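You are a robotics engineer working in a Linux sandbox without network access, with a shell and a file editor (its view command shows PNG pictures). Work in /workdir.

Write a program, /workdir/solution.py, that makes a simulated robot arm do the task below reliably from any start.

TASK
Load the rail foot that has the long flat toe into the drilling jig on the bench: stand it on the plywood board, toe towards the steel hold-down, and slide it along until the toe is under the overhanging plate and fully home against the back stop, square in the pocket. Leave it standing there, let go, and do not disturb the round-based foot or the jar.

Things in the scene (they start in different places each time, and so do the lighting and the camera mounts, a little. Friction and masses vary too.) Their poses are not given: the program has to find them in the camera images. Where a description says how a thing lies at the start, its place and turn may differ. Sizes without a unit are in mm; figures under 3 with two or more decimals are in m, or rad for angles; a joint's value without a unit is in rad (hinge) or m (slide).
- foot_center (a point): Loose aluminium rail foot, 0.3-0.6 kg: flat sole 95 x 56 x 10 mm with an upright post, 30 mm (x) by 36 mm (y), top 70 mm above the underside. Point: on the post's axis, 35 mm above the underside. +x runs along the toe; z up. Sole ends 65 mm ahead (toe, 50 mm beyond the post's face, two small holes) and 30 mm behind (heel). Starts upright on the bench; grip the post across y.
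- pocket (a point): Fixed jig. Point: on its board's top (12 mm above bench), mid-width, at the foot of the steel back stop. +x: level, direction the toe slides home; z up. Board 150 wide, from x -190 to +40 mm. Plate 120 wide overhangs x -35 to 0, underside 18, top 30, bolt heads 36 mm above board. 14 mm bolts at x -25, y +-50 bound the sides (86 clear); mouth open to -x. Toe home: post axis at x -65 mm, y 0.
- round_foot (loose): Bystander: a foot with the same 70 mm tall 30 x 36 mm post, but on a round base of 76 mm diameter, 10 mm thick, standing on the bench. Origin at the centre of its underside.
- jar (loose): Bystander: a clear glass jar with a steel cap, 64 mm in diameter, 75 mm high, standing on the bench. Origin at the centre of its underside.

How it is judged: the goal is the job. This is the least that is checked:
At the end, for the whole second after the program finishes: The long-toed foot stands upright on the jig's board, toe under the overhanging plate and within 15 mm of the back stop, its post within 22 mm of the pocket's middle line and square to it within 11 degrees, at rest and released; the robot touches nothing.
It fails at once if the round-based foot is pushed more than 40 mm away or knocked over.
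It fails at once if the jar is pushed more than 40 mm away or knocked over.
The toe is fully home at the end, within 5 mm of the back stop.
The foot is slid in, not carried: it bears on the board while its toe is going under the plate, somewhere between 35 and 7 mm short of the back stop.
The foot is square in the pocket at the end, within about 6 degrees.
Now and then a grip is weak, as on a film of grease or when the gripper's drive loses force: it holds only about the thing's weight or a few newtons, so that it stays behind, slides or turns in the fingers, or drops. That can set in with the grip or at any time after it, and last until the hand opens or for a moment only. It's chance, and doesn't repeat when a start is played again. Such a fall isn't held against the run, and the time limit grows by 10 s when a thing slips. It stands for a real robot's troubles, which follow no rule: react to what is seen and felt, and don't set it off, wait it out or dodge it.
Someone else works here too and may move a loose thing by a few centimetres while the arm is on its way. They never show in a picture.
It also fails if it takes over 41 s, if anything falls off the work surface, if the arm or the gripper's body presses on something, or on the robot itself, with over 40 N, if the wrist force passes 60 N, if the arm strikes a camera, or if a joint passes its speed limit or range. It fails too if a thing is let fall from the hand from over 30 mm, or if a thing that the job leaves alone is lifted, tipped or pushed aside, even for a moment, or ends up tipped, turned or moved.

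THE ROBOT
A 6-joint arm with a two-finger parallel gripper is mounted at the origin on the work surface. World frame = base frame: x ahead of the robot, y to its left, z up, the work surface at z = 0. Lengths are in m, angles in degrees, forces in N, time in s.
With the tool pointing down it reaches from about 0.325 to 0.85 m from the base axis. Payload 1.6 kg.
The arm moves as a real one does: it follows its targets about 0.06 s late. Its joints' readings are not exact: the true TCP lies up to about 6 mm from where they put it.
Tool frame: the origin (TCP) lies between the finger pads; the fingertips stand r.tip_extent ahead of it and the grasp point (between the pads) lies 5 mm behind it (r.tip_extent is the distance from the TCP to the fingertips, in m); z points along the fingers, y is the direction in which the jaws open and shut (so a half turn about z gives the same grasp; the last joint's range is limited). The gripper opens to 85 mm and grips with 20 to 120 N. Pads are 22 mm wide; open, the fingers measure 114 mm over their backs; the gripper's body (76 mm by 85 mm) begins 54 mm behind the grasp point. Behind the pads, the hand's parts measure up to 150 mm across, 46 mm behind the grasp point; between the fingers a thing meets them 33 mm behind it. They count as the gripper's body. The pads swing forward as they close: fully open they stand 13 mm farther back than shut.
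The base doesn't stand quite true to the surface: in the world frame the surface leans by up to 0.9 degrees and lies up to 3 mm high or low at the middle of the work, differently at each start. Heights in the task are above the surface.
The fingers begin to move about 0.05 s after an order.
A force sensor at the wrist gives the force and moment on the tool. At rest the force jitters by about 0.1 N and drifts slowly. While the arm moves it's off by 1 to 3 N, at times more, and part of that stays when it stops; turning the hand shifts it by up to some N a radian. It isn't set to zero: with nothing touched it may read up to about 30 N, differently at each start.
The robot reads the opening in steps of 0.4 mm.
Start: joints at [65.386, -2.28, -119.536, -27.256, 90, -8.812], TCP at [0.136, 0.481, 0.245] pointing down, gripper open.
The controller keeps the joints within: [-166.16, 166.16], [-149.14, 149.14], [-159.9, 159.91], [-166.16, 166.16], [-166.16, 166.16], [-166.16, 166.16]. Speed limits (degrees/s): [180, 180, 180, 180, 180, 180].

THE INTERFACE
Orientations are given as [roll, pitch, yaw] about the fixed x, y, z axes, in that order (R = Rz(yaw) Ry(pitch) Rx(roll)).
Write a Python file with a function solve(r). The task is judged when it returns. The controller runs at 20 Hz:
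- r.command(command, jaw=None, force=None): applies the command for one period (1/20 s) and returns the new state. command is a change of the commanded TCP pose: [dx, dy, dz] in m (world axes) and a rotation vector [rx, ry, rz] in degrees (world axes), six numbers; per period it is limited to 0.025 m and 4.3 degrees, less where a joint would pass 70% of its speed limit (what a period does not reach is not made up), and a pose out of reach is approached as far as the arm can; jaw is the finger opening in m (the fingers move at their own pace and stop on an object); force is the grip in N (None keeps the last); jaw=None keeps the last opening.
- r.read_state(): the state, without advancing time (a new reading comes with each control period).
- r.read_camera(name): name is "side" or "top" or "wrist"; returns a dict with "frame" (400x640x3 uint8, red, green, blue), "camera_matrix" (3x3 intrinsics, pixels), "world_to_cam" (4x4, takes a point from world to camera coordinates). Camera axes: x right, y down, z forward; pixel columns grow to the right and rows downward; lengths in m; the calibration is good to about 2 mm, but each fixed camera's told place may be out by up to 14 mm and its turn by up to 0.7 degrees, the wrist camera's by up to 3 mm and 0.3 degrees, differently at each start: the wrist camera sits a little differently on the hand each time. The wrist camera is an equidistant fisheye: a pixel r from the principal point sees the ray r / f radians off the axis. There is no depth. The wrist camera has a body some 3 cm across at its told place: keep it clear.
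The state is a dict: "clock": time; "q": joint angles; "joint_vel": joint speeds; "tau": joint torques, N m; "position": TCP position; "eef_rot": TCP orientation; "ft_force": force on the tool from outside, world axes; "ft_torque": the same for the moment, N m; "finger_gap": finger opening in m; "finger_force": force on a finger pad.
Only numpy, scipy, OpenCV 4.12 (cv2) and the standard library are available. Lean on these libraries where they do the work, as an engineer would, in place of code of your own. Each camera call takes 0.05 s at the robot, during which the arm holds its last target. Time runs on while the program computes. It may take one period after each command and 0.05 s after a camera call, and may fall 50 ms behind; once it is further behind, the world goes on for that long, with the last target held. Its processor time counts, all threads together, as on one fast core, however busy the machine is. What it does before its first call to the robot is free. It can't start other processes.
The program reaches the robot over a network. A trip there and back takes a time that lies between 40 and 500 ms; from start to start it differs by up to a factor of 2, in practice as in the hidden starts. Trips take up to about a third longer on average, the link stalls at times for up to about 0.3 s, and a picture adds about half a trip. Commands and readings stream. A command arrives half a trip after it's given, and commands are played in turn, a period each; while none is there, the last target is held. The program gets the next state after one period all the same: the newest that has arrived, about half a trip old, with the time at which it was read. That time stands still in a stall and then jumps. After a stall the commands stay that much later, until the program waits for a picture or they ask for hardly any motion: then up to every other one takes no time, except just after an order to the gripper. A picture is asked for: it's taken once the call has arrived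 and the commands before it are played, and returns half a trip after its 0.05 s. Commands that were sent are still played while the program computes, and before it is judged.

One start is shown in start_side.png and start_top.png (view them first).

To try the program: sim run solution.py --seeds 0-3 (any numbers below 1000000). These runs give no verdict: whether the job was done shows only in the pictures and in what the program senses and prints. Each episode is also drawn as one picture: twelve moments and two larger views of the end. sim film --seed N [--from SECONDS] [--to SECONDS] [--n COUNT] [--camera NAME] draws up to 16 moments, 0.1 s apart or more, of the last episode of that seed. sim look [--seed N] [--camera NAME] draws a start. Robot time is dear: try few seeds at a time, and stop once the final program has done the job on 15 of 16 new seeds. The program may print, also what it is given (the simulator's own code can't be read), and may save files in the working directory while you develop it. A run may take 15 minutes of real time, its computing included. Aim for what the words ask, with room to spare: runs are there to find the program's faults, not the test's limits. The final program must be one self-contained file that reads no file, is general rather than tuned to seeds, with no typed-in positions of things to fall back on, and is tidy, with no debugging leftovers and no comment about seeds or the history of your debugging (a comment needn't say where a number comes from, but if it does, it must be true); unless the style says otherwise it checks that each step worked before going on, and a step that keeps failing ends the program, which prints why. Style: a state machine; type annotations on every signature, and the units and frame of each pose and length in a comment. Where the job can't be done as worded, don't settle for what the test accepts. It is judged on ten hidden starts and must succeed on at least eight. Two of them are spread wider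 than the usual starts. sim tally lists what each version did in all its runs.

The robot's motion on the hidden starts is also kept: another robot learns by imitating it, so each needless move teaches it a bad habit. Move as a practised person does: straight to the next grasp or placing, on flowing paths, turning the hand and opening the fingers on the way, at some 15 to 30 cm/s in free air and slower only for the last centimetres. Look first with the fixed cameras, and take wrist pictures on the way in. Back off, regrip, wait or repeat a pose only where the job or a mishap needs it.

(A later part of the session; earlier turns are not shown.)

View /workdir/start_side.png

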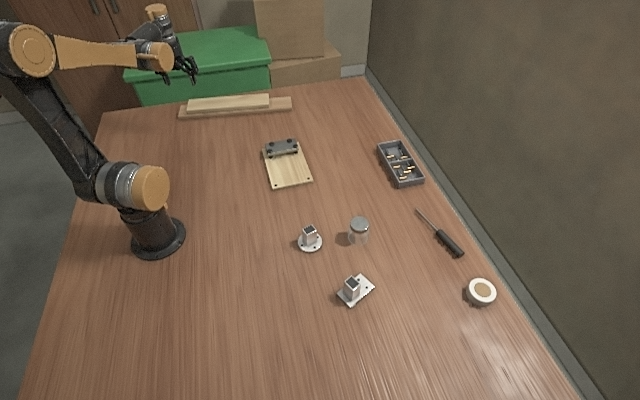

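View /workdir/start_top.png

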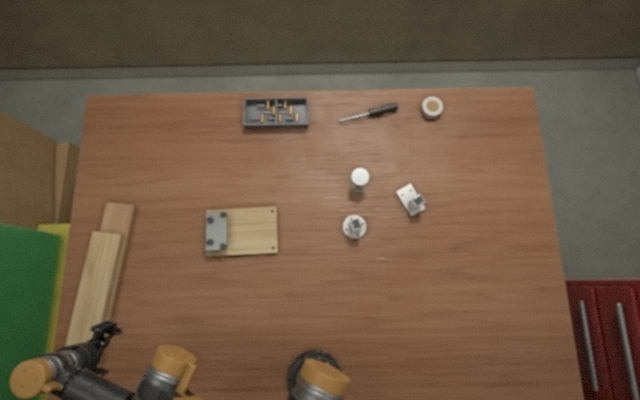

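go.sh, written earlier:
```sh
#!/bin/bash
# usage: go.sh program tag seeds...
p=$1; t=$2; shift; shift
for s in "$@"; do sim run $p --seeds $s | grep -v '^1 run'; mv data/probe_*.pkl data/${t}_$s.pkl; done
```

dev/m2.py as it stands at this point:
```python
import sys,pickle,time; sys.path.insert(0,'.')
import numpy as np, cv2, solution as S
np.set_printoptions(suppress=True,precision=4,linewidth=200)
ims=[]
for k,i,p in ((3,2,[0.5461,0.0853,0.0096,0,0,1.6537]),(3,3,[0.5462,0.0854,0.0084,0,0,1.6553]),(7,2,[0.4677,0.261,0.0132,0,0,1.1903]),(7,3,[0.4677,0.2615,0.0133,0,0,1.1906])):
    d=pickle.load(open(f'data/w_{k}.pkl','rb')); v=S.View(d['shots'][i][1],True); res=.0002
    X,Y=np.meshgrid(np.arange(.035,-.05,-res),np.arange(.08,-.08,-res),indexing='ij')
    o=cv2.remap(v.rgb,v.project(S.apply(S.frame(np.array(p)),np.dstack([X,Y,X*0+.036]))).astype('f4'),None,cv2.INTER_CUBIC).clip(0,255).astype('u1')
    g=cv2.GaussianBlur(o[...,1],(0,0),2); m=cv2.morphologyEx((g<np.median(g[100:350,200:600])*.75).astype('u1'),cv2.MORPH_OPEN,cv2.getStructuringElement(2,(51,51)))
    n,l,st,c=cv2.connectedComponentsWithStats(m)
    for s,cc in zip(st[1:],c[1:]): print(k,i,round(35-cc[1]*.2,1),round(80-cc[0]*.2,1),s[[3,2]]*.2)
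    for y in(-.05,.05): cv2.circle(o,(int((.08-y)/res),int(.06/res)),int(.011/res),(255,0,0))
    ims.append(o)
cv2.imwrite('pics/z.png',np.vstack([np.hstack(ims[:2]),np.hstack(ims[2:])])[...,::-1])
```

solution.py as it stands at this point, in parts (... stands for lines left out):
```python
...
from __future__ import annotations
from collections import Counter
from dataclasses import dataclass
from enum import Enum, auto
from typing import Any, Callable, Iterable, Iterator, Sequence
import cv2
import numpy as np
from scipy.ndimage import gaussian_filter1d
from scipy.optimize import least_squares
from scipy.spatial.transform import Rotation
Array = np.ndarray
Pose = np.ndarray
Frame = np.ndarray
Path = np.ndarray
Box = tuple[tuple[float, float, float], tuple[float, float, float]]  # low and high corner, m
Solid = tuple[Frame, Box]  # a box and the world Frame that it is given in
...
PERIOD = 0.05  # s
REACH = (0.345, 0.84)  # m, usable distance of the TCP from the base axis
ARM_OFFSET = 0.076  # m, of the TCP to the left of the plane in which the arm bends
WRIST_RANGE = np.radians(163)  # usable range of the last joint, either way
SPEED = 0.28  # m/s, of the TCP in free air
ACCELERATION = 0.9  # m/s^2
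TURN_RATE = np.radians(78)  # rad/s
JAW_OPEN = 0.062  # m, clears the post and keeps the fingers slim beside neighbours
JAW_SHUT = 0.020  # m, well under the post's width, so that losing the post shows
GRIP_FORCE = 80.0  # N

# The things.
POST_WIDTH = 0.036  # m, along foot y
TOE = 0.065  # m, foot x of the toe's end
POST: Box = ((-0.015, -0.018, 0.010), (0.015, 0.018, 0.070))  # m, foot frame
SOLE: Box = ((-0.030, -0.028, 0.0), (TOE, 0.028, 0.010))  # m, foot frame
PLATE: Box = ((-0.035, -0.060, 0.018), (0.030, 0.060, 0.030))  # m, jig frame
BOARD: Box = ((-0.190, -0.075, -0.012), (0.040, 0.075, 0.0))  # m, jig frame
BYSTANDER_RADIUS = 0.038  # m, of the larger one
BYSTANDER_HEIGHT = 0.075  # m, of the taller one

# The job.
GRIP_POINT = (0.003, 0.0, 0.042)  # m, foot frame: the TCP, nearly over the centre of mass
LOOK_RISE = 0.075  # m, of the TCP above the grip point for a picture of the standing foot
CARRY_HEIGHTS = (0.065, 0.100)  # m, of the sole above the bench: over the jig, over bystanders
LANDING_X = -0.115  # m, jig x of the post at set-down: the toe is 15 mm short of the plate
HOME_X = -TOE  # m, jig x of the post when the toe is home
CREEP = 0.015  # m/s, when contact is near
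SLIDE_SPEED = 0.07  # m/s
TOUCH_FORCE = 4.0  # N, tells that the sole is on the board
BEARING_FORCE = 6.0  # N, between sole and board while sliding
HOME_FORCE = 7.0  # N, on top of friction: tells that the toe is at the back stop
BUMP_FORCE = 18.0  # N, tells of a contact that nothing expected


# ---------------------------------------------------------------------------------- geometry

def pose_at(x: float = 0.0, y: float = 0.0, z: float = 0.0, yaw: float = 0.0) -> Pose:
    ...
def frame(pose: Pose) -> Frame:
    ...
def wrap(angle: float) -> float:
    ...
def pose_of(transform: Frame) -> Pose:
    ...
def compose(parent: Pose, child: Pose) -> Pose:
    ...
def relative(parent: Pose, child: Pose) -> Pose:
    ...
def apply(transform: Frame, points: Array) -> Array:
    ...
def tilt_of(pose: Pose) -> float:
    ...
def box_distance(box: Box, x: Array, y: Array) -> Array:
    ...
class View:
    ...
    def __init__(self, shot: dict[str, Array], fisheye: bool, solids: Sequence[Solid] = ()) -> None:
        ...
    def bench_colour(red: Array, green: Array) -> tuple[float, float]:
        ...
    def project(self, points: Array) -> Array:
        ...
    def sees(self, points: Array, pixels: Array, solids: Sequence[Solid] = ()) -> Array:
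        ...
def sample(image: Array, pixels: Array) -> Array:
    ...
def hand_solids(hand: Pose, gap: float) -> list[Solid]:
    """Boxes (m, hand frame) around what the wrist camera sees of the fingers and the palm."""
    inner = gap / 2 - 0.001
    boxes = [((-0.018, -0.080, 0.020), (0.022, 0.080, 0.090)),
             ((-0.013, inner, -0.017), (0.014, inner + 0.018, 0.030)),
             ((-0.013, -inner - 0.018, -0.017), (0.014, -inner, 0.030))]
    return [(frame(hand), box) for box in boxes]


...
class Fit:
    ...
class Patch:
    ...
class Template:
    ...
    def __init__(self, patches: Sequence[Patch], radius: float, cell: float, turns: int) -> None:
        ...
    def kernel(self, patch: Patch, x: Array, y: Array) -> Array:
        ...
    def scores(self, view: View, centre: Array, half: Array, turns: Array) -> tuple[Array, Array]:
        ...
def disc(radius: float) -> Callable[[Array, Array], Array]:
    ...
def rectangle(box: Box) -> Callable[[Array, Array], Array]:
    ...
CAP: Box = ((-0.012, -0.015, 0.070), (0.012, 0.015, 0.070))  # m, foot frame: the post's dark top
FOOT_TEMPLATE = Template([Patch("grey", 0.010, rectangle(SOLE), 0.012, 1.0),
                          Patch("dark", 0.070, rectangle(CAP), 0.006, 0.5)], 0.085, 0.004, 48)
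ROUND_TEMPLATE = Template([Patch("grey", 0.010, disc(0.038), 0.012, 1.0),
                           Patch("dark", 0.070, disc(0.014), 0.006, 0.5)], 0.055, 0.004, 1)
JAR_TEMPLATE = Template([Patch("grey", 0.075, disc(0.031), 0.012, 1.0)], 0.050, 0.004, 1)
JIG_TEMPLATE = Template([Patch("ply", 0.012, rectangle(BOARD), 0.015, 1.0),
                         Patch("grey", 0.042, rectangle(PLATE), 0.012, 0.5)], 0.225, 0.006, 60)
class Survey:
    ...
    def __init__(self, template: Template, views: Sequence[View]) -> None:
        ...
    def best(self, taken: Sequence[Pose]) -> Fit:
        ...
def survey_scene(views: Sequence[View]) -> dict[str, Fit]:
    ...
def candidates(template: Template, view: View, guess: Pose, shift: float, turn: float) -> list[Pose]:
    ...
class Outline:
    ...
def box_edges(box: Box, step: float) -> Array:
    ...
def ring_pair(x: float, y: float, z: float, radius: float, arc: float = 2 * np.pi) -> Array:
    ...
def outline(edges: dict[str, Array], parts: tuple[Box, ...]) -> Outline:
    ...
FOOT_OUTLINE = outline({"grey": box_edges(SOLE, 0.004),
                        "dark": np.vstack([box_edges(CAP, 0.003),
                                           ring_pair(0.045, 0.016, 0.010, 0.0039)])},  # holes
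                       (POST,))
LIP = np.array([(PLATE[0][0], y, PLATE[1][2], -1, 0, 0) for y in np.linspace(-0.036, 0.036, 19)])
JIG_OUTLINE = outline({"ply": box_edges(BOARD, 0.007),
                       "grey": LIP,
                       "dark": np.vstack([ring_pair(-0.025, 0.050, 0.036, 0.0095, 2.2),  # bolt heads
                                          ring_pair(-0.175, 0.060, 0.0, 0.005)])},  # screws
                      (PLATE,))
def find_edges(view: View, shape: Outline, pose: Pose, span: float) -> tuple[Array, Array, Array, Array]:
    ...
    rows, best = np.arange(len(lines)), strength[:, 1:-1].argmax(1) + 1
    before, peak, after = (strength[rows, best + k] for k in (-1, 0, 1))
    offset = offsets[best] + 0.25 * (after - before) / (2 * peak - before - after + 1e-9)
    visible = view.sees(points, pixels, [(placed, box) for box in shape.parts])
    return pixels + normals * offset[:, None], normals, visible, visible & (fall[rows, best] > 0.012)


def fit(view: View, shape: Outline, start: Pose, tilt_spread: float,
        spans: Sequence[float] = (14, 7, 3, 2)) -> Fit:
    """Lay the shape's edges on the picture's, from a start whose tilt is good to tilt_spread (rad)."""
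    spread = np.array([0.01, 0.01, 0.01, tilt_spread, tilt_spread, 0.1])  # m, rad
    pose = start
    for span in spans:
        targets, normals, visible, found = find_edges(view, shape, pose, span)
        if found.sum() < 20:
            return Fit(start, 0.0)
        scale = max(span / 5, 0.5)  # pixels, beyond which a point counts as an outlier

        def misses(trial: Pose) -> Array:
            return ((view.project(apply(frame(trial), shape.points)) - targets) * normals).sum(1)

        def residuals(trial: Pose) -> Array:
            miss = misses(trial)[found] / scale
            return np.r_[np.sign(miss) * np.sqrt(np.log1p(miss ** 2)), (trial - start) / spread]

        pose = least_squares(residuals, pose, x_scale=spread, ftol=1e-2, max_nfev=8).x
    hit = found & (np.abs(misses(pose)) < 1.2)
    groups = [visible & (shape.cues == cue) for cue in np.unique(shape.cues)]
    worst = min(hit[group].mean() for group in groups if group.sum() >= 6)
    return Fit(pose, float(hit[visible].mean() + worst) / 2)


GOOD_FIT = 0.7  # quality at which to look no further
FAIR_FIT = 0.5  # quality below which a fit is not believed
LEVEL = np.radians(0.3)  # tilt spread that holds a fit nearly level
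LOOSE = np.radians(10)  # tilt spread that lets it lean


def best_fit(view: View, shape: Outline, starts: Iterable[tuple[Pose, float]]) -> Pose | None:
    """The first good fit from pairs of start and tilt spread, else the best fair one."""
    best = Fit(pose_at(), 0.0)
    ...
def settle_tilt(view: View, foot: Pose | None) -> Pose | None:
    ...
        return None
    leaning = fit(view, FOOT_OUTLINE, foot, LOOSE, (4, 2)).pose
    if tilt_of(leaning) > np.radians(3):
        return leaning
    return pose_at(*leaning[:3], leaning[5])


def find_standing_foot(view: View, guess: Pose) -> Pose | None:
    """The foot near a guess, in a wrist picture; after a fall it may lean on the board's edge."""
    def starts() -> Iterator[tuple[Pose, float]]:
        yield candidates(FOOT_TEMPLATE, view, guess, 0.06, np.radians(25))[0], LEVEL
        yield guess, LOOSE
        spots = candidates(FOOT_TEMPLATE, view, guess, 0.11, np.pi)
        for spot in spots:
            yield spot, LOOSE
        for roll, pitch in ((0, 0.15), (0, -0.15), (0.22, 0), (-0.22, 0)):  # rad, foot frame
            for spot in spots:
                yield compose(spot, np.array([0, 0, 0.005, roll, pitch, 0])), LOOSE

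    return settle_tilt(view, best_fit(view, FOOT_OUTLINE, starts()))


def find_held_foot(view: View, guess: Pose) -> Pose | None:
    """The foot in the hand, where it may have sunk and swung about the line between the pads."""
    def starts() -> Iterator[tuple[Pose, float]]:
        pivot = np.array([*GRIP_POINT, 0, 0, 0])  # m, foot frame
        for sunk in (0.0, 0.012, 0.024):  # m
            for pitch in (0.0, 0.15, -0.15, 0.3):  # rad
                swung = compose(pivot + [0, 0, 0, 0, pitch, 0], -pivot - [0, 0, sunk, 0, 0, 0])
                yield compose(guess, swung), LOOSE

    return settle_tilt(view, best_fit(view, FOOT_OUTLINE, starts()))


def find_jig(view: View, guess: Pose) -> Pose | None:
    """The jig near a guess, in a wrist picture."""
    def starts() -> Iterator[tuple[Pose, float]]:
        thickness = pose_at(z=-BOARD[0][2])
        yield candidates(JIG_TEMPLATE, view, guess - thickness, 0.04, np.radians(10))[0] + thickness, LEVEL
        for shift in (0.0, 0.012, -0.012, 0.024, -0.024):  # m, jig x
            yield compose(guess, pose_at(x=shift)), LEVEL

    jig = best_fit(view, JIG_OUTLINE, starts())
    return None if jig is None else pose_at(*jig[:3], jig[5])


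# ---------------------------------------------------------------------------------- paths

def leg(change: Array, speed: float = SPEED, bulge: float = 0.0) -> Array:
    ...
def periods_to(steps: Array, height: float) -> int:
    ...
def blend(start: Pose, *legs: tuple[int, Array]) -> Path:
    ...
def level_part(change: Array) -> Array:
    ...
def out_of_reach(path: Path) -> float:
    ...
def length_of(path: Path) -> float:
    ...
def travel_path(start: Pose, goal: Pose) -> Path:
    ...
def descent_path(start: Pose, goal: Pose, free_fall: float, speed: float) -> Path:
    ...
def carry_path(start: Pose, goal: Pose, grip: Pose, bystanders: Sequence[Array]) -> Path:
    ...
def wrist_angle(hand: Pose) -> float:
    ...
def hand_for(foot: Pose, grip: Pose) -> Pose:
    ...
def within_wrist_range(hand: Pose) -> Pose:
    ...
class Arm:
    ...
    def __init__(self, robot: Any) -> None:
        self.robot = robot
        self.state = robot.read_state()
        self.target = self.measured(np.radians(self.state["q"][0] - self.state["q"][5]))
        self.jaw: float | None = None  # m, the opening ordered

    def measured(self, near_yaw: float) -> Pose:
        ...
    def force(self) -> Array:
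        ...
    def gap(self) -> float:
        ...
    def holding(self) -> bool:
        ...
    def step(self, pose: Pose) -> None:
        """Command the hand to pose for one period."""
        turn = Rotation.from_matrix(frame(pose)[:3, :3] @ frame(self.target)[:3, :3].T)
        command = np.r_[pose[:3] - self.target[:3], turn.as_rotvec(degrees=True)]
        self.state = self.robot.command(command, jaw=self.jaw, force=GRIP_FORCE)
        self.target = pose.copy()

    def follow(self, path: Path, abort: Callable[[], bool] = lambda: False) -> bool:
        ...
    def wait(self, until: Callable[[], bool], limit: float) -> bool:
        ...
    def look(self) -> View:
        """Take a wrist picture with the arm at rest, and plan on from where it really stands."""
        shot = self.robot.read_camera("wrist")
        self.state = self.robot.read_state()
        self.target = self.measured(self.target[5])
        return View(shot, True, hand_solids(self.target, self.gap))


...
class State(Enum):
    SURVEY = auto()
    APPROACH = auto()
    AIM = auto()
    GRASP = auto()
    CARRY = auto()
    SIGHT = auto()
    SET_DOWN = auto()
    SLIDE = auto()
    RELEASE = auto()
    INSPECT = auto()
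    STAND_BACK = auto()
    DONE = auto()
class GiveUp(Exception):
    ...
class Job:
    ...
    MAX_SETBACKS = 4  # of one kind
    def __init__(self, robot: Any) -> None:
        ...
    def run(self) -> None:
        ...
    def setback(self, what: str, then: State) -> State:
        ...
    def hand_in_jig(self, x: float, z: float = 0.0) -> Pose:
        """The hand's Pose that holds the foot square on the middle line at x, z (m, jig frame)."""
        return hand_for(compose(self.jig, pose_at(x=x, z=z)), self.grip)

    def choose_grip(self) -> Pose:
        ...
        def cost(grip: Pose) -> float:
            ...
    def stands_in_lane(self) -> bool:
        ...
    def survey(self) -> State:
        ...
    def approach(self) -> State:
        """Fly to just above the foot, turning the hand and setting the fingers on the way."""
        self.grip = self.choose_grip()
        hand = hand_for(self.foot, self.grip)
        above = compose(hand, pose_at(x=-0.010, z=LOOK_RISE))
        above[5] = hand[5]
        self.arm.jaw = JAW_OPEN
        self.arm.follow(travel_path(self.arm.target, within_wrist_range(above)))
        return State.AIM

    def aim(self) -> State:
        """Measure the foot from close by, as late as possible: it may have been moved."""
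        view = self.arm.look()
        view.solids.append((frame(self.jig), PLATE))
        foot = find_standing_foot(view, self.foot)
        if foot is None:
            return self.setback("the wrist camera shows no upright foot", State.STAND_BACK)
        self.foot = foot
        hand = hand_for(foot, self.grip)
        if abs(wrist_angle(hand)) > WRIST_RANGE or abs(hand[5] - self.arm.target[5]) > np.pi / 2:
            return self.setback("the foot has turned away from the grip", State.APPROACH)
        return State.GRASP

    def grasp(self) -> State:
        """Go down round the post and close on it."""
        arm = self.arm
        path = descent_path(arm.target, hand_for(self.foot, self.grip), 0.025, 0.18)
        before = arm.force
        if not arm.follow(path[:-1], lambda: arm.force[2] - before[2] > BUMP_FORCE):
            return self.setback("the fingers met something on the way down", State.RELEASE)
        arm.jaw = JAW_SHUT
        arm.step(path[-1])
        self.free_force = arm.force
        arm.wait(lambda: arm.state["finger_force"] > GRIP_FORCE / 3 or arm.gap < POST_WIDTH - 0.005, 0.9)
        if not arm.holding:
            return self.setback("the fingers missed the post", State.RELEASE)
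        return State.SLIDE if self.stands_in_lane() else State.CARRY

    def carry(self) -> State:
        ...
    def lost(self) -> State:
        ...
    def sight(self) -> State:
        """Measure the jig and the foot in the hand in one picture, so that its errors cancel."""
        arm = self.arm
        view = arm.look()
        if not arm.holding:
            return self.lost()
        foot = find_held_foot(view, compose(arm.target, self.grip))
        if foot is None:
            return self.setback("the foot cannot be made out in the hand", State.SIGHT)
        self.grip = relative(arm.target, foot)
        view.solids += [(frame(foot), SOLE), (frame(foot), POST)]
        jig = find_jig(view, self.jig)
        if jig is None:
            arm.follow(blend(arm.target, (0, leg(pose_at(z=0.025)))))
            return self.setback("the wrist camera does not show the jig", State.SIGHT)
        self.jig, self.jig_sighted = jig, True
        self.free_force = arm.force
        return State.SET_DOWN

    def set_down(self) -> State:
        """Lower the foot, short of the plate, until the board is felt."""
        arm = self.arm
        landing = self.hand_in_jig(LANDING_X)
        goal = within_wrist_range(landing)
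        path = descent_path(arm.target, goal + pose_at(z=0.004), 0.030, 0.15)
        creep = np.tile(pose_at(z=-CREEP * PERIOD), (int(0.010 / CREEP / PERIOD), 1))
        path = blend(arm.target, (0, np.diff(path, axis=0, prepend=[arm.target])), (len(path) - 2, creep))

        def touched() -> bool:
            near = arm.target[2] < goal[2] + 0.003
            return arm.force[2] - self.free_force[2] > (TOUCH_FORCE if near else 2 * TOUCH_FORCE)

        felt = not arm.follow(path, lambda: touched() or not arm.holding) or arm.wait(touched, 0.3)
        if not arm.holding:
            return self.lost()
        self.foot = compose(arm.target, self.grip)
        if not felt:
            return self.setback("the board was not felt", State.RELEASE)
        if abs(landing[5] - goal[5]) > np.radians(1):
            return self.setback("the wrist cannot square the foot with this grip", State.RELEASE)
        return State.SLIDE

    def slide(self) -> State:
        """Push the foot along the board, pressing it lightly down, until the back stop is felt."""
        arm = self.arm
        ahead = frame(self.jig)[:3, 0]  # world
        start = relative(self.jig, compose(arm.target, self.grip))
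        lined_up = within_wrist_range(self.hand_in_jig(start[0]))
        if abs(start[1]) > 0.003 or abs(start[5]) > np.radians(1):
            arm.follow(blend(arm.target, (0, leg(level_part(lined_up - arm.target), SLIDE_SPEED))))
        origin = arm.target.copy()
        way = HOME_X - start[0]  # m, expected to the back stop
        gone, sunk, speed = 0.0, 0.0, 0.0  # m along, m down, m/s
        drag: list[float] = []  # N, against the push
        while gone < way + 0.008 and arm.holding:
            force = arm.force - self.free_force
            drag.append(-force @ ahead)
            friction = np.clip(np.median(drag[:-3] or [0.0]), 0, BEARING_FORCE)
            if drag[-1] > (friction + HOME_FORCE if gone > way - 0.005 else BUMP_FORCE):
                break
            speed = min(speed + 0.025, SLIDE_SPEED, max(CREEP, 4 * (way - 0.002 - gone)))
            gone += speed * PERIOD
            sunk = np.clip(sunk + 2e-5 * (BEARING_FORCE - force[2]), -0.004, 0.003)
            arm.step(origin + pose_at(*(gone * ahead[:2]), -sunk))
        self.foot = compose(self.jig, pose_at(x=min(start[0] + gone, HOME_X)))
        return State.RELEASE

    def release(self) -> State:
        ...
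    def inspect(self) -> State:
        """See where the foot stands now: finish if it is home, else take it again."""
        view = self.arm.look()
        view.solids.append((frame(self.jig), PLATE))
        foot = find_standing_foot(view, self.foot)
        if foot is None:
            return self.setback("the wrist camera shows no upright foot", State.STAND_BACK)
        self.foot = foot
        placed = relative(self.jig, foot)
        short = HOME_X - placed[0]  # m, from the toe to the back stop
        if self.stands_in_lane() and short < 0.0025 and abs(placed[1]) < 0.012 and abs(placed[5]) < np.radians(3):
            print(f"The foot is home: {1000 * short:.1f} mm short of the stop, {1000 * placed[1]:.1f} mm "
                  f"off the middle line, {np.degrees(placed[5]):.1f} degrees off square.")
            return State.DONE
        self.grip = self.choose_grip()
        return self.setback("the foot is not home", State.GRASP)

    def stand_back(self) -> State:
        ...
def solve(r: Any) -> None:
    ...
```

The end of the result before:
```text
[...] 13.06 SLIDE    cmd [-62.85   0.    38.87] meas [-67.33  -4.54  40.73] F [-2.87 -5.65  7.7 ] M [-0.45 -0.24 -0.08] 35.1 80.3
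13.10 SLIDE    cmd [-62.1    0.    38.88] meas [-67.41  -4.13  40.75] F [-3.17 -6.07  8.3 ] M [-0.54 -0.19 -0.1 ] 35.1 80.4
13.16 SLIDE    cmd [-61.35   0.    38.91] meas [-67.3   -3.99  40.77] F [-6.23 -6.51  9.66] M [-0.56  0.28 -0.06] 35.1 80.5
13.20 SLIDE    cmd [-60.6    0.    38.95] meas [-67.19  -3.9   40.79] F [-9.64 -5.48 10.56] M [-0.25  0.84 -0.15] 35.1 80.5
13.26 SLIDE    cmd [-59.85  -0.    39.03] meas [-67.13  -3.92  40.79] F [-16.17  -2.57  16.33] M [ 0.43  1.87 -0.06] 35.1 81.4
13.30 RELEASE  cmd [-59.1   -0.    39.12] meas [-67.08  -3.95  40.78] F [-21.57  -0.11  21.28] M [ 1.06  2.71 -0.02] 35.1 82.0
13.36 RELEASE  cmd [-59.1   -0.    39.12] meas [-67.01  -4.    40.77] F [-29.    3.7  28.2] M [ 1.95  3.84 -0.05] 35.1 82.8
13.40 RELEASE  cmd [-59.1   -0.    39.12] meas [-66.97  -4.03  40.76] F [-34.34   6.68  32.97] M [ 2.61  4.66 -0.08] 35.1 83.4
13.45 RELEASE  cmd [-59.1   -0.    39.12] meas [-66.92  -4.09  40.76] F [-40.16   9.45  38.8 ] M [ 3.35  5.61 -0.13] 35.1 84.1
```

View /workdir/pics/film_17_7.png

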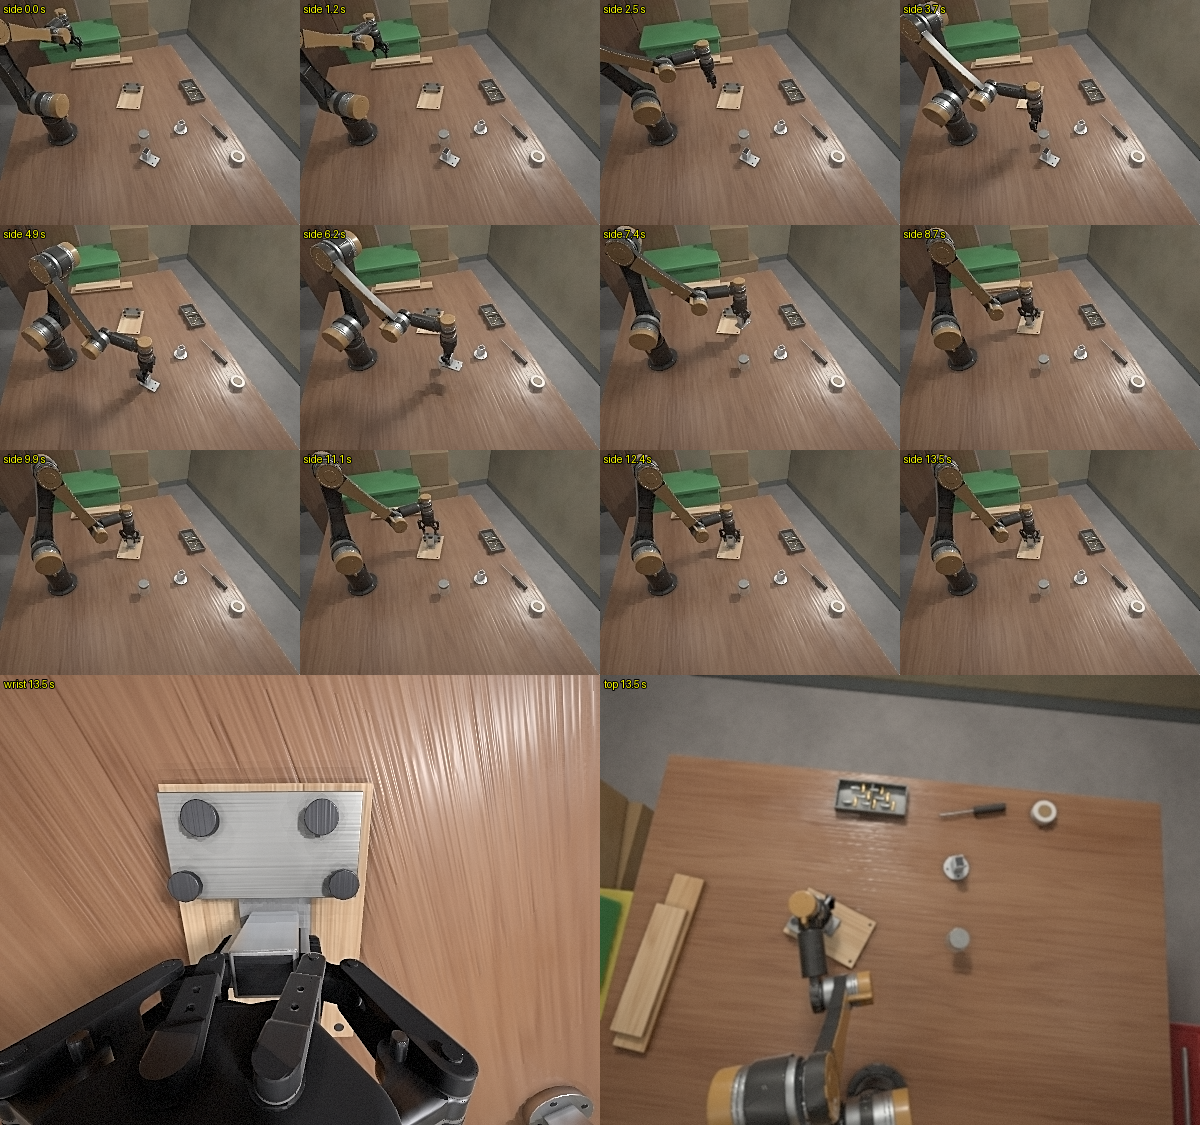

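```bash
cd /workdir; cat > dev/draw.py <<'EOF'
import sys,pickle,time; sys.path.insert(0,'.')
import numpy as np, cv2, solution as S
np.set_printoptions(suppress=True,precision=1,linewidth=200)
U=np.r_[[1e3]*3,[57.3]*3]
def draw(im,v,shape,p):
    if p is None: return
    t,n,vis,found=S.find_edges(v,shape,p,2); px=v.project(S.apply(S.frame(p),shape.points)); miss=((px-t)*n).sum(1)
    for a,vv,f,m in zip(px,vis,found,miss):
        cv2.circle(im,tuple(((a+.5)*2*8).astype(int)),14,(0,0,255) if not vv else (255,0,0) if not f else (255,160,0) if abs(m)>1.2 else (0,255,0),-1,cv2.LINE_AA,3)
ims=[]
for name in sys.argv[1:]:
  name,*tags=name.split(':')
  for s in pickle.load(open(f'data/{name}.pkl','rb'))['shots']:
    if s['name']!='wrist' or (tags and s['tag'] not in tags): continue
    A=S.Arm.__new__(S.Arm); A.state=s['state']; h=A.measured(0); v=S.View(s['shot'],True,S.hand_solids(h,A.gap))
    im=cv2.resize(s['shot']['frame'],None,fx=2,fy=2,interpolation=cv2.INTER_CUBIC)
    if s['tag']=='SIGHT': f=S.find_held_foot(v,S.compose(h,s['grip']))
    else:
        v.solids.append((S.frame(s['jig']),S.PLATE)); f=S.find_standing_foot(v,s['foot'])
    draw(im,v,S.FOOT_OUTLINE,f); v.solids=v.solids[:3]
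    if f is not None: v.solids+=[(S.frame(f),S.SOLE),(S.frame(f),S.POST)]
    if s['tag']!='AIM':
        j=S.find_jig(v,s['jig']); draw(im,v,S.JIG_OUTLINE,j)
        if j is not None and f is not None: print(name,s['tag'],j*U,S.relative(j,f)*U)
    cv2.putText(im,name+' '+s['tag'],(270,30),0,.8,(255,255,255),2); ims.append(im[:700,260:960])
while len(ims)%3: ims.append(ims[0]*0)
cv2.imwrite('pics/z.png',np.vstack([np.hstack(ims[i:i+3]) for i in range(0,len(ims),3)])[...,::-1])
EOF
python3 dev/draw.py a_7
```

View /workdir/pics/z.png

```text
a_7 SIGHT [468.  261.2  11.6   0.    0.   68.3] [-125.4   11.4   51.8   -0.     0.    -1.9]
a_7 INSPECT [468.3 260.8  11.5   0.    0.   68.3] [-69.3  -2.6  -3.2  -0.    0.   -0.9]
```

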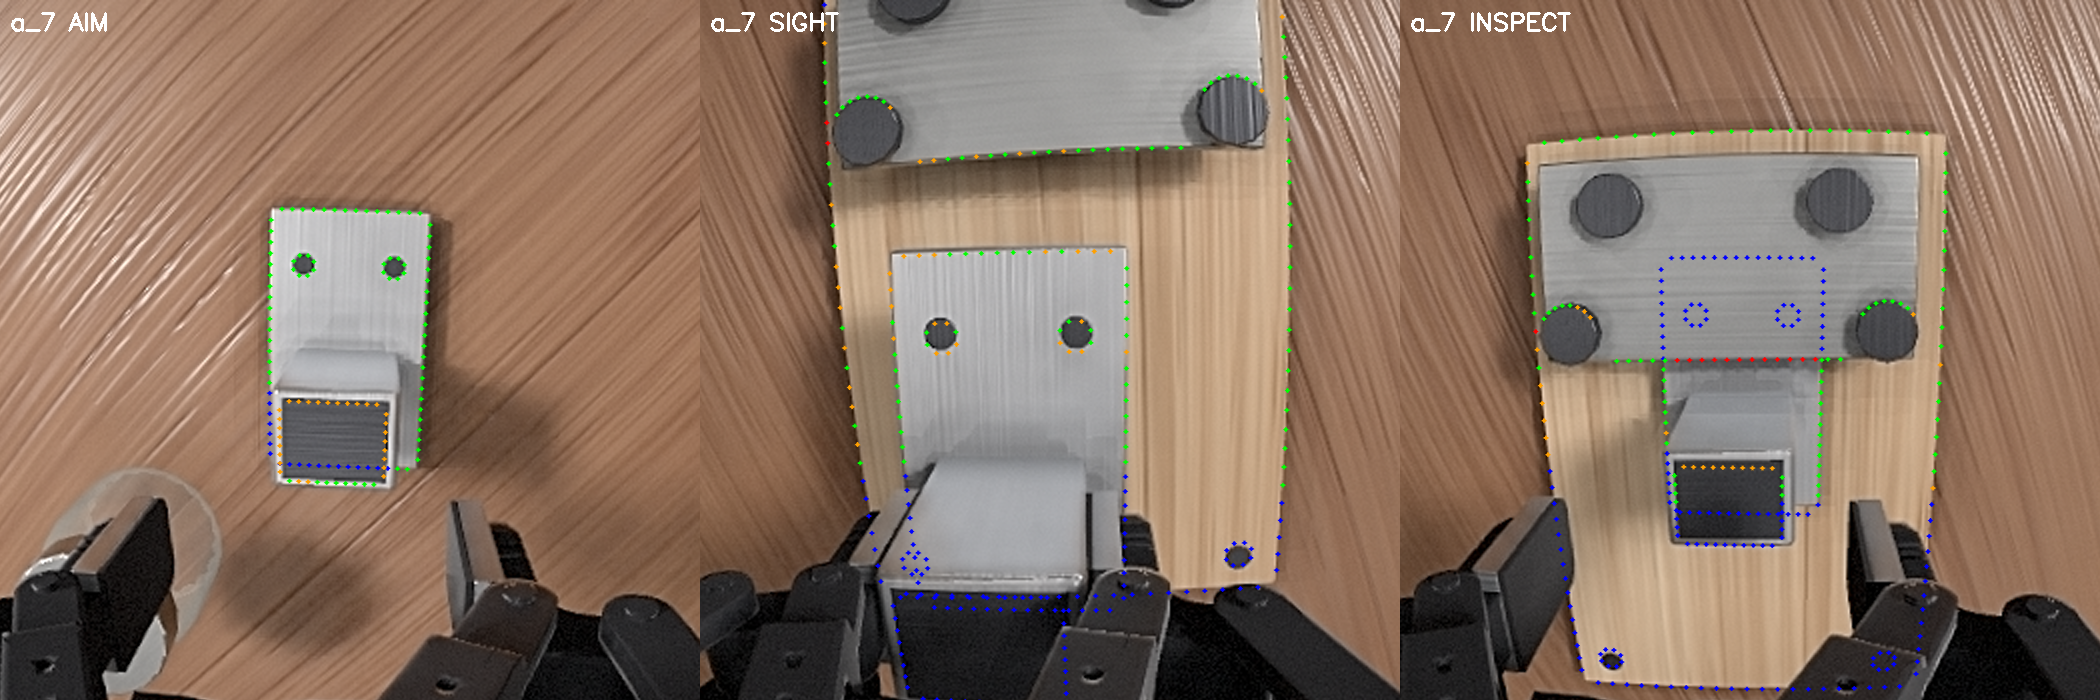

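```bash
cd /workdir; python3 - <<'EOF'
s=open('solution.py').read()
def rep(a,b,n=1):
    global s
    assert s.count(a)>=1,a
    s=s.replace(a,b)
def between(a,b,new):
    global s
    i=s.index(a); j=s.index(b,i); s=s[:i]+new+s[j:]
between('    inner = gap / 2 - 0.001','\n\n\n# ----','''    inner = gap / 2 - 0.001
    fingers = [((-0.011, inner, -0.016), (0.012, inner + 0.015, 0.030)),  # pad
               ((-0.020, inner + 0.004, 0.026), (0.016, 0.085, 0.060)),  # outer links
               ((-0.020, 0.006 + inner / 3, 0.036), (0.016, 0.085, 0.060))]  # inner link
    mirrored = [((x0, -y1, z0), (x1, -y0, z1)) for (x0, y0, z0), (x1, y1, z1) in fingers]
    palm = ((-0.040, -0.085, 0.056), (0.012, 0.085, 0.090))
    return [(frame(hand), box) for box in (*fingers, *mirrored, palm)]''')
between('def fit(view','    pose = start','''def fit(view: View, shape: Outline, start: Pose, spread: Array, spans: Sequence[float] = (14, 7, 3, 2)) -> Fit:
    """Lay the shape's edges on the picture's; spread (m, rad) says how far to trust each part of start."""
''')
between('LEVEL = np.radians','def find_standing_foot','''LEVEL = np.array([0.01, 0.01, 0.01, 0.005, 0.005, 0.1])  # m, rad: spread of a thing that is about level
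LOOSE = np.array([0.01, 0.01, 0.01, 0.17, 0.17, 0.1])  # m, rad: spread of a thing that may lean
SEATED = np.array([0.01, 0.01, 1e-4, 3e-4, 3e-4, 0.1])  # m, rad: spread of a thing on a known surface


def best_fit(view: View, shape: Outline, starts: Iterable[tuple[Pose, Array]],
             least: float = FAIR_FIT) -> Pose | None:
    """The first good fit from pairs of start and spread, else the best of at least this quality."""
    best = Fit(pose_at(), 0.0)
    for start, spread in starts:
        best = max(best, fit(view, shape, start, spread), key=lambda f: f.quality)
        if best.quality >= GOOD_FIT:
            break
    return best.pose if best.quality >= least else None


def settle_tilt(view: View, foot: Pose | None) -> Pose | None:
    """A fitted foot with its tilt measured, or made level if that is within the noise."""
    if foot is None:
        return None
    leaning = fit(view, FOOT_OUTLINE, foot, LOOSE, (4, 2)).pose
    if tilt_of(leaning) > np.radians(3):
        return leaning
    return pose_at(*leaning[:3], leaning[5])


def find_seated_foot(view: View, jig: Pose, guess: Pose) -> Pose | None:
    """The foot near a guess, if it stands flat on the board; its toe may be hidden by the plate."""
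    def starts() -> Iterator[tuple[Pose, Array]]:
        def seated(foot: Pose) -> Pose:
            return compose(jig, relative(jig, foot) * [1, 1, 0, 0, 0, 1])

        yield seated(guess), SEATED
        for spot in candidates(FOOT_TEMPLATE, view, seated(guess), 0.06, np.radians(45)):
            yield seated(spot), SEATED

    return best_fit(view, FOOT_OUTLINE, starts(), GOOD_FIT)


''')
rep('Iterator[tuple[Pose, float]]','Iterator[tuple[Pose, Array]]')
rep('''    jig = best_fit(view, JIG_OUTLINE, starts())
    return None if jig is None else pose_at(*jig[:3], jig[5])''','''    return best_fit(view, JIG_OUTLINE, starts())''')
rep('''        return hand_for(compose(self.jig, pose_at(x=x, z=z)), self.grip)''','''        foot = compose(self.jig, pose_at(x=x, z=z))
        return hand_for(pose_at(*foot[:3], foot[5]), self.grip)''')
rep("GRIP_FORCE = 80.0  # N","GRIP_FORCE = 25.0  # N, ample for the weight, yet the pads give before a contact gets hard")
rep("CREEP = 0.015","CREEP = 0.012")
rep("HOME_FORCE = 7.0","HOME_FORCE = 5.0")
rep("TOUCH_FORCE = 4.0","TOUCH_FORCE = 3.0")
# arm
rep('''        self.jaw: float | None = None  # m, the opening ordered
''','''        self.order: float | None = None  # m, an opening that is to go out with the next command
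        self.stalled = False  # whether the last period brought no new reading
        self.late = 0  # periods by which stalls of the link have put the commands back
''')
rep('''        self.state = self.robot.command(command, jaw=self.jaw, force=GRIP_FORCE)
        self.target = pose.copy()
''','''        clock = self.state["clock"]
        self.state = self.robot.command(command, jaw=self.order, force=None if self.order is None else GRIP_FORCE)
        self.target, self.order = pose.copy(), None
        self.stalled = self.state["clock"] == clock
        self.late += self.stalled

    def creep(self) -> float:
        """The step (m) towards a contact: smaller while commands are late, as more are under way."""
        return 0.0 if self.stalled else CREEP * PERIOD * 3 / (3 + self.late)
''')
rep('''        self.target = self.measured(self.target[5])
''','''        self.target, self.late = self.measured(self.target[5]), 0
''')
rep("arm.jaw =","arm.order =")
between('        creep = np.tile','        if not arm.holding:','''
        def touched(threshold: float) -> bool:
            return arm.force[2] - self.free_force[2] > threshold or not arm.holding

        felt = not arm.follow(path[:-1], lambda: touched(2 * TOUCH_FORCE))
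        while not felt and arm.target[2] > goal[2] - 0.007:
            arm.step(arm.target - pose_at(z=arm.creep()))
            felt = touched(TOUCH_FORCE)
''')
rep("goal + pose_at(z=0.004), 0.030, 0.15)","goal + pose_at(z=0.002), 0.030, 0.15)")
rep('''            speed = min(speed + 0.025, SLIDE_SPEED, max(CREEP, 4 * (way - 0.002 - gone)))
            gone += speed * PERIOD
''','''            speed = min(speed + 0.025, SLIDE_SPEED, max(arm.creep() / PERIOD, 5 * (way - 0.002 - gone)))
            gone += speed * PERIOD
''')
between('    def aim(self)','        hand = hand_for(foot, self.grip)','''    def measure_foot(self) -> bool:
        """Update the foot from a wrist picture; on the board, the jig too, so that errors cancel."""
        view = self.arm.look()
        foot = None
        if self.jig_sighted and box_distance(BOARD, *relative(self.jig, self.foot)[:2]) < 0:
            jig = best_fit(view, JIG_OUTLINE, [(self.jig, LEVEL)])
            self.jig = self.jig if jig is None else jig
            view.solids.append((frame(self.jig), PLATE))
            foot = find_seated_foot(view, self.jig, self.foot)
        if foot is None:
            foot = find_standing_foot(view, self.foot)
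        self.foot = self.foot if foot is None else foot
        return foot is not None

    def aim(self) -> State:
        """Measure the foot from close by, as late as possible: it may have been moved."""
        if not self.measure_foot():
            return self.setback("the wrist camera shows no upright foot", State.STAND_BACK)
''')
rep('hand = hand_for(foot, self.grip)','hand = hand_for(self.foot, self.grip)')
between('''        view = self.arm.look()
        view.solids.append((frame(self.jig), PLATE))
        foot = find_standing''','        short = HOME_X','''        if not self.measure_foot():
            return self.setback("the wrist camera shows no upright foot", State.STAND_BACK)
        placed = relative(self.jig, self.foot)
''')
rep("short < 0.0025","short < 0.003")
open('solution.py','w').write(s)

s=open('dev/draw.py').read()
rep('''        v.solids.append((S.frame(s['jig']),S.PLATE)); f=S.find_standing_foot(v,s['foot'])
    draw(im,v,S.FOOT_OUTLINE,f); v.solids=v.solids[:3]''','''        f=None
        if S.box_distance(S.BOARD,*S.relative(s['jig'],s['foot'])[:2])<0:
            j=S.best_fit(v,S.JIG_OUTLINE,[(s['jig'],S.LEVEL)]); j=s['jig'] if j is None else j
            v.solids.append((S.frame(j),S.PLATE)); f=S.find_seated_foot(v,j,s['foot'])
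        if f is None: f=S.find_standing_foot(v,s['foot'])
    draw(im,v,S.FOOT_OUTLINE,f); v.solids=v.solids[:7]
    yy,xx=np.mgrid[0:400:4,0:640:4]; K=v.intrinsics; dx,dy=(xx-K[0,2])/K[0,0],(yy-K[1,2])/K[0,0]; th=np.hypot(dx,dy)+1e-9
    P=S.apply(np.linalg.inv(v.world_to_cam),.3*np.dstack([dx/th*np.sin(th),dy/th*np.sin(th),np.cos(th)])); hid=~v.sees(P,np.dstack([xx,yy]))
    im[2*yy[hid],2*xx[hid]]=(0,255,255)''')
rep("im[:700,260:960]","im[:,260:960]")
open('dev/draw.py','w').write(s)
EOF
python3 dev/draw.py a_7
```

View /workdir/pics/z.png

```text
a_7 SIGHT [467.9 260.9  11.7  -0.4   0.3  68.1] [-124.9   11.2   49.1   -0.1   -0.5   -1.9]
a_7 INSPECT [468.3 260.7  11.6  -0.4   0.4  68.3] [-66.1  -2.9  -0.1   0.   -0.   -0.8]
```

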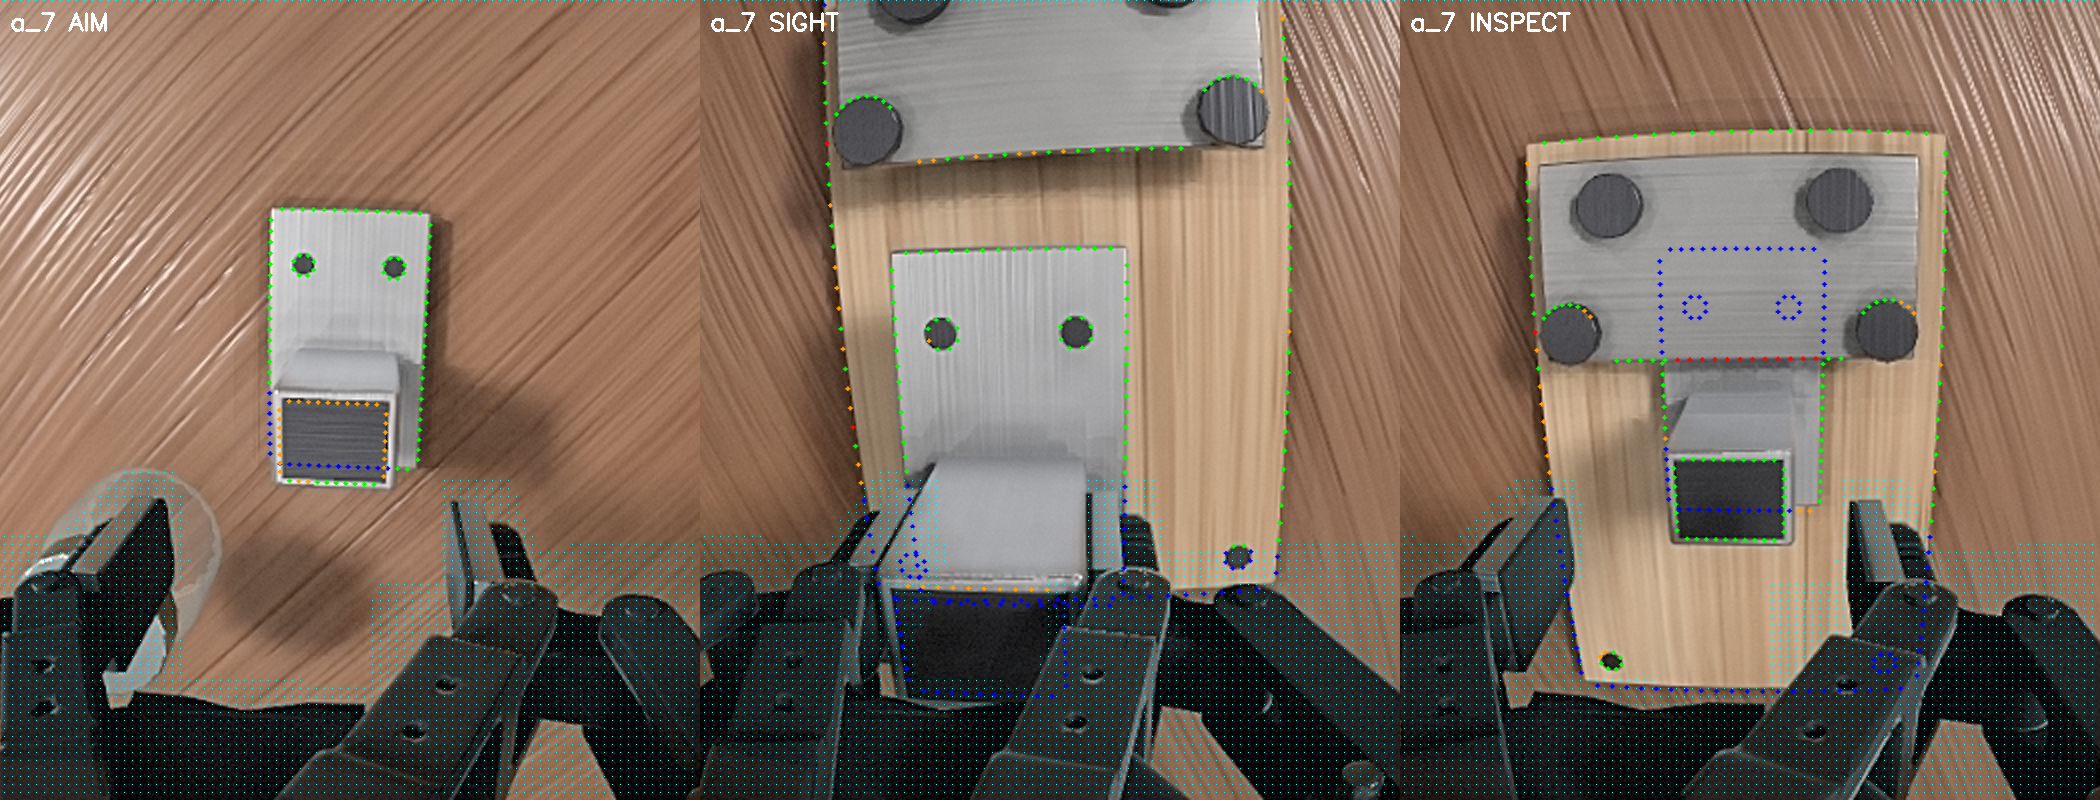

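```bash
cd /workdir; dev/go.sh dev/logged.py b 1 2 3
```

```text
seed 1: ran (11.97 s, 0.68 s of it while the program computed)
  peaks (forces smoothed over 0.04 s; joint_speed as a share of its limit): {'wrist_N': 10.69, 'joint_speed': 0.5}
  printed:
      0.00 SURVEY [ 442.5  -23.2    0.     0.     0.  -105. ] [549.3 256.2  12.    0.    0.  120. ] 
      3.19 APPROACH 
      3.33 AIM [441.4 -27.3  -5.5   0.    0.  256.7] [1.0, 1.0]
      4.38 GRASP 
      6.82 CARRY 
      6.96 SIGHT [   1.1    1.5  -40.7   -3.7    0.8 -177.9] [553.2 267.    6.4   0.    0.1 121.9] [0.64, 0.73, 0.91, 0.62, 0.63, 0.33, 0.46, 0.0, 0.33]
      7.96 SET_DOWN [-117.9   -1.2    2.3   -0.2    0.2   -0.1] 
      9.61 SLIDE [-65.3  -0.8   2.1  -0.1   0.3  -0.2] 
      10.41 RELEASE 
    The foot is home: 0.5 mm short of the stop, 2.4 mm off the middle line, -2.1 degrees off square.
      10.53 INSPECT [-65.5   2.4  -1.   -0.    0.1  -2.1] [0.36, 0.62, 0.62, 0.3, 0.91, 0.96]
seed 1 drawn, picture: /workdir/pics/film_18_1.png
seed 2: ran (11.92 s, 0.47 s of it while the program computed)
  peaks (forces smoothed over 0.04 s; joint_speed as a share of its limit): {'wrist_N': 28.13, 'joint_speed': 0.56}; upsets: ['foot was moved 19 mm at 3.2 s']
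  printed:
      0.00 SURVEY [656.8 -69.5   0.    0.    0.  150. ] [516.  295.8  12.    0.    0.   60. ] 
      3.71 APPROACH 
      3.86 AIM [652.4 -81.6  -8.5   0.    0.  147.2] [1.0, 1.0]
      4.96 GRASP 
      6.80 CARRY 
      6.96 SIGHT [   2.3   -1.4  -40.6    0.     0.1 -179.3] [503.  294.    8.2   0.    0.   58.2] [0.91, 0.91, 0.82]
      8.02 SET_DOWN [-113.6   -0.7    0.5   -0.3   -0.2    0.1] 
      9.57 SLIDE [-62.1  -0.2   0.4  -0.1   0.    0.1] 
      10.37 RELEASE 
    The foot is home: -1.6 mm short of the stop, -0.8 mm off the middle line, -0.1 degrees off square.
      10.60 INSPECT [-63.4  -0.8   0.    0.    0.   -0.1] [0.38, 0.94]
seed 2 drawn, picture: /workdir/pics/film_19_2.png
seed 3: ran (12.99 s, 0.48 s of it while the program computed)
  peaks (forces smoothed over 0.04 s; joint_speed as a share of its limit): {'wrist_N': 11.01, 'joint_speed': 0.27}; upsets: ['foot was moved 25 mm at 3.4 s']
  printed:
      0.00 SURVEY [ 633.9 -320.3    0.     0.     0.    45. ] [549.9  74.1  12.    0.    0.   96. ] 
      4.42 APPROACH 
      4.56 AIM [ 614.3 -291.4   -8.3    0.     0.    45.5] [1.0, 1.0]
      5.76 GRASP 
      7.85 CARRY 
      8.06 SIGHT [ -5.6  -0.2 -43.7  -0.    0.1   0.5] [546.6  85.3   8.6  -0.2   0.1  94.6] [0.83, 0.93, 0.28, 0.72]
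      9.38 SET_DOWN [-113.6   -0.8   -5.    -0.2   -0.3    0.2] 
      10.69 SLIDE [-65.5  -0.5  -4.7  -0.1  -0.1   0.2] 
      11.48 RELEASE 
    The foot is home: 1.1 mm short of the stop, 0.1 mm off the middle line, -1.0 degrees off square.
      11.68 INSPECT [-66.1   0.1  -0.1   0.   -0.   -1. ] [0.56, 0.8]
seed 3 drawn, picture: /workdir/pics/film_20_3.png
```

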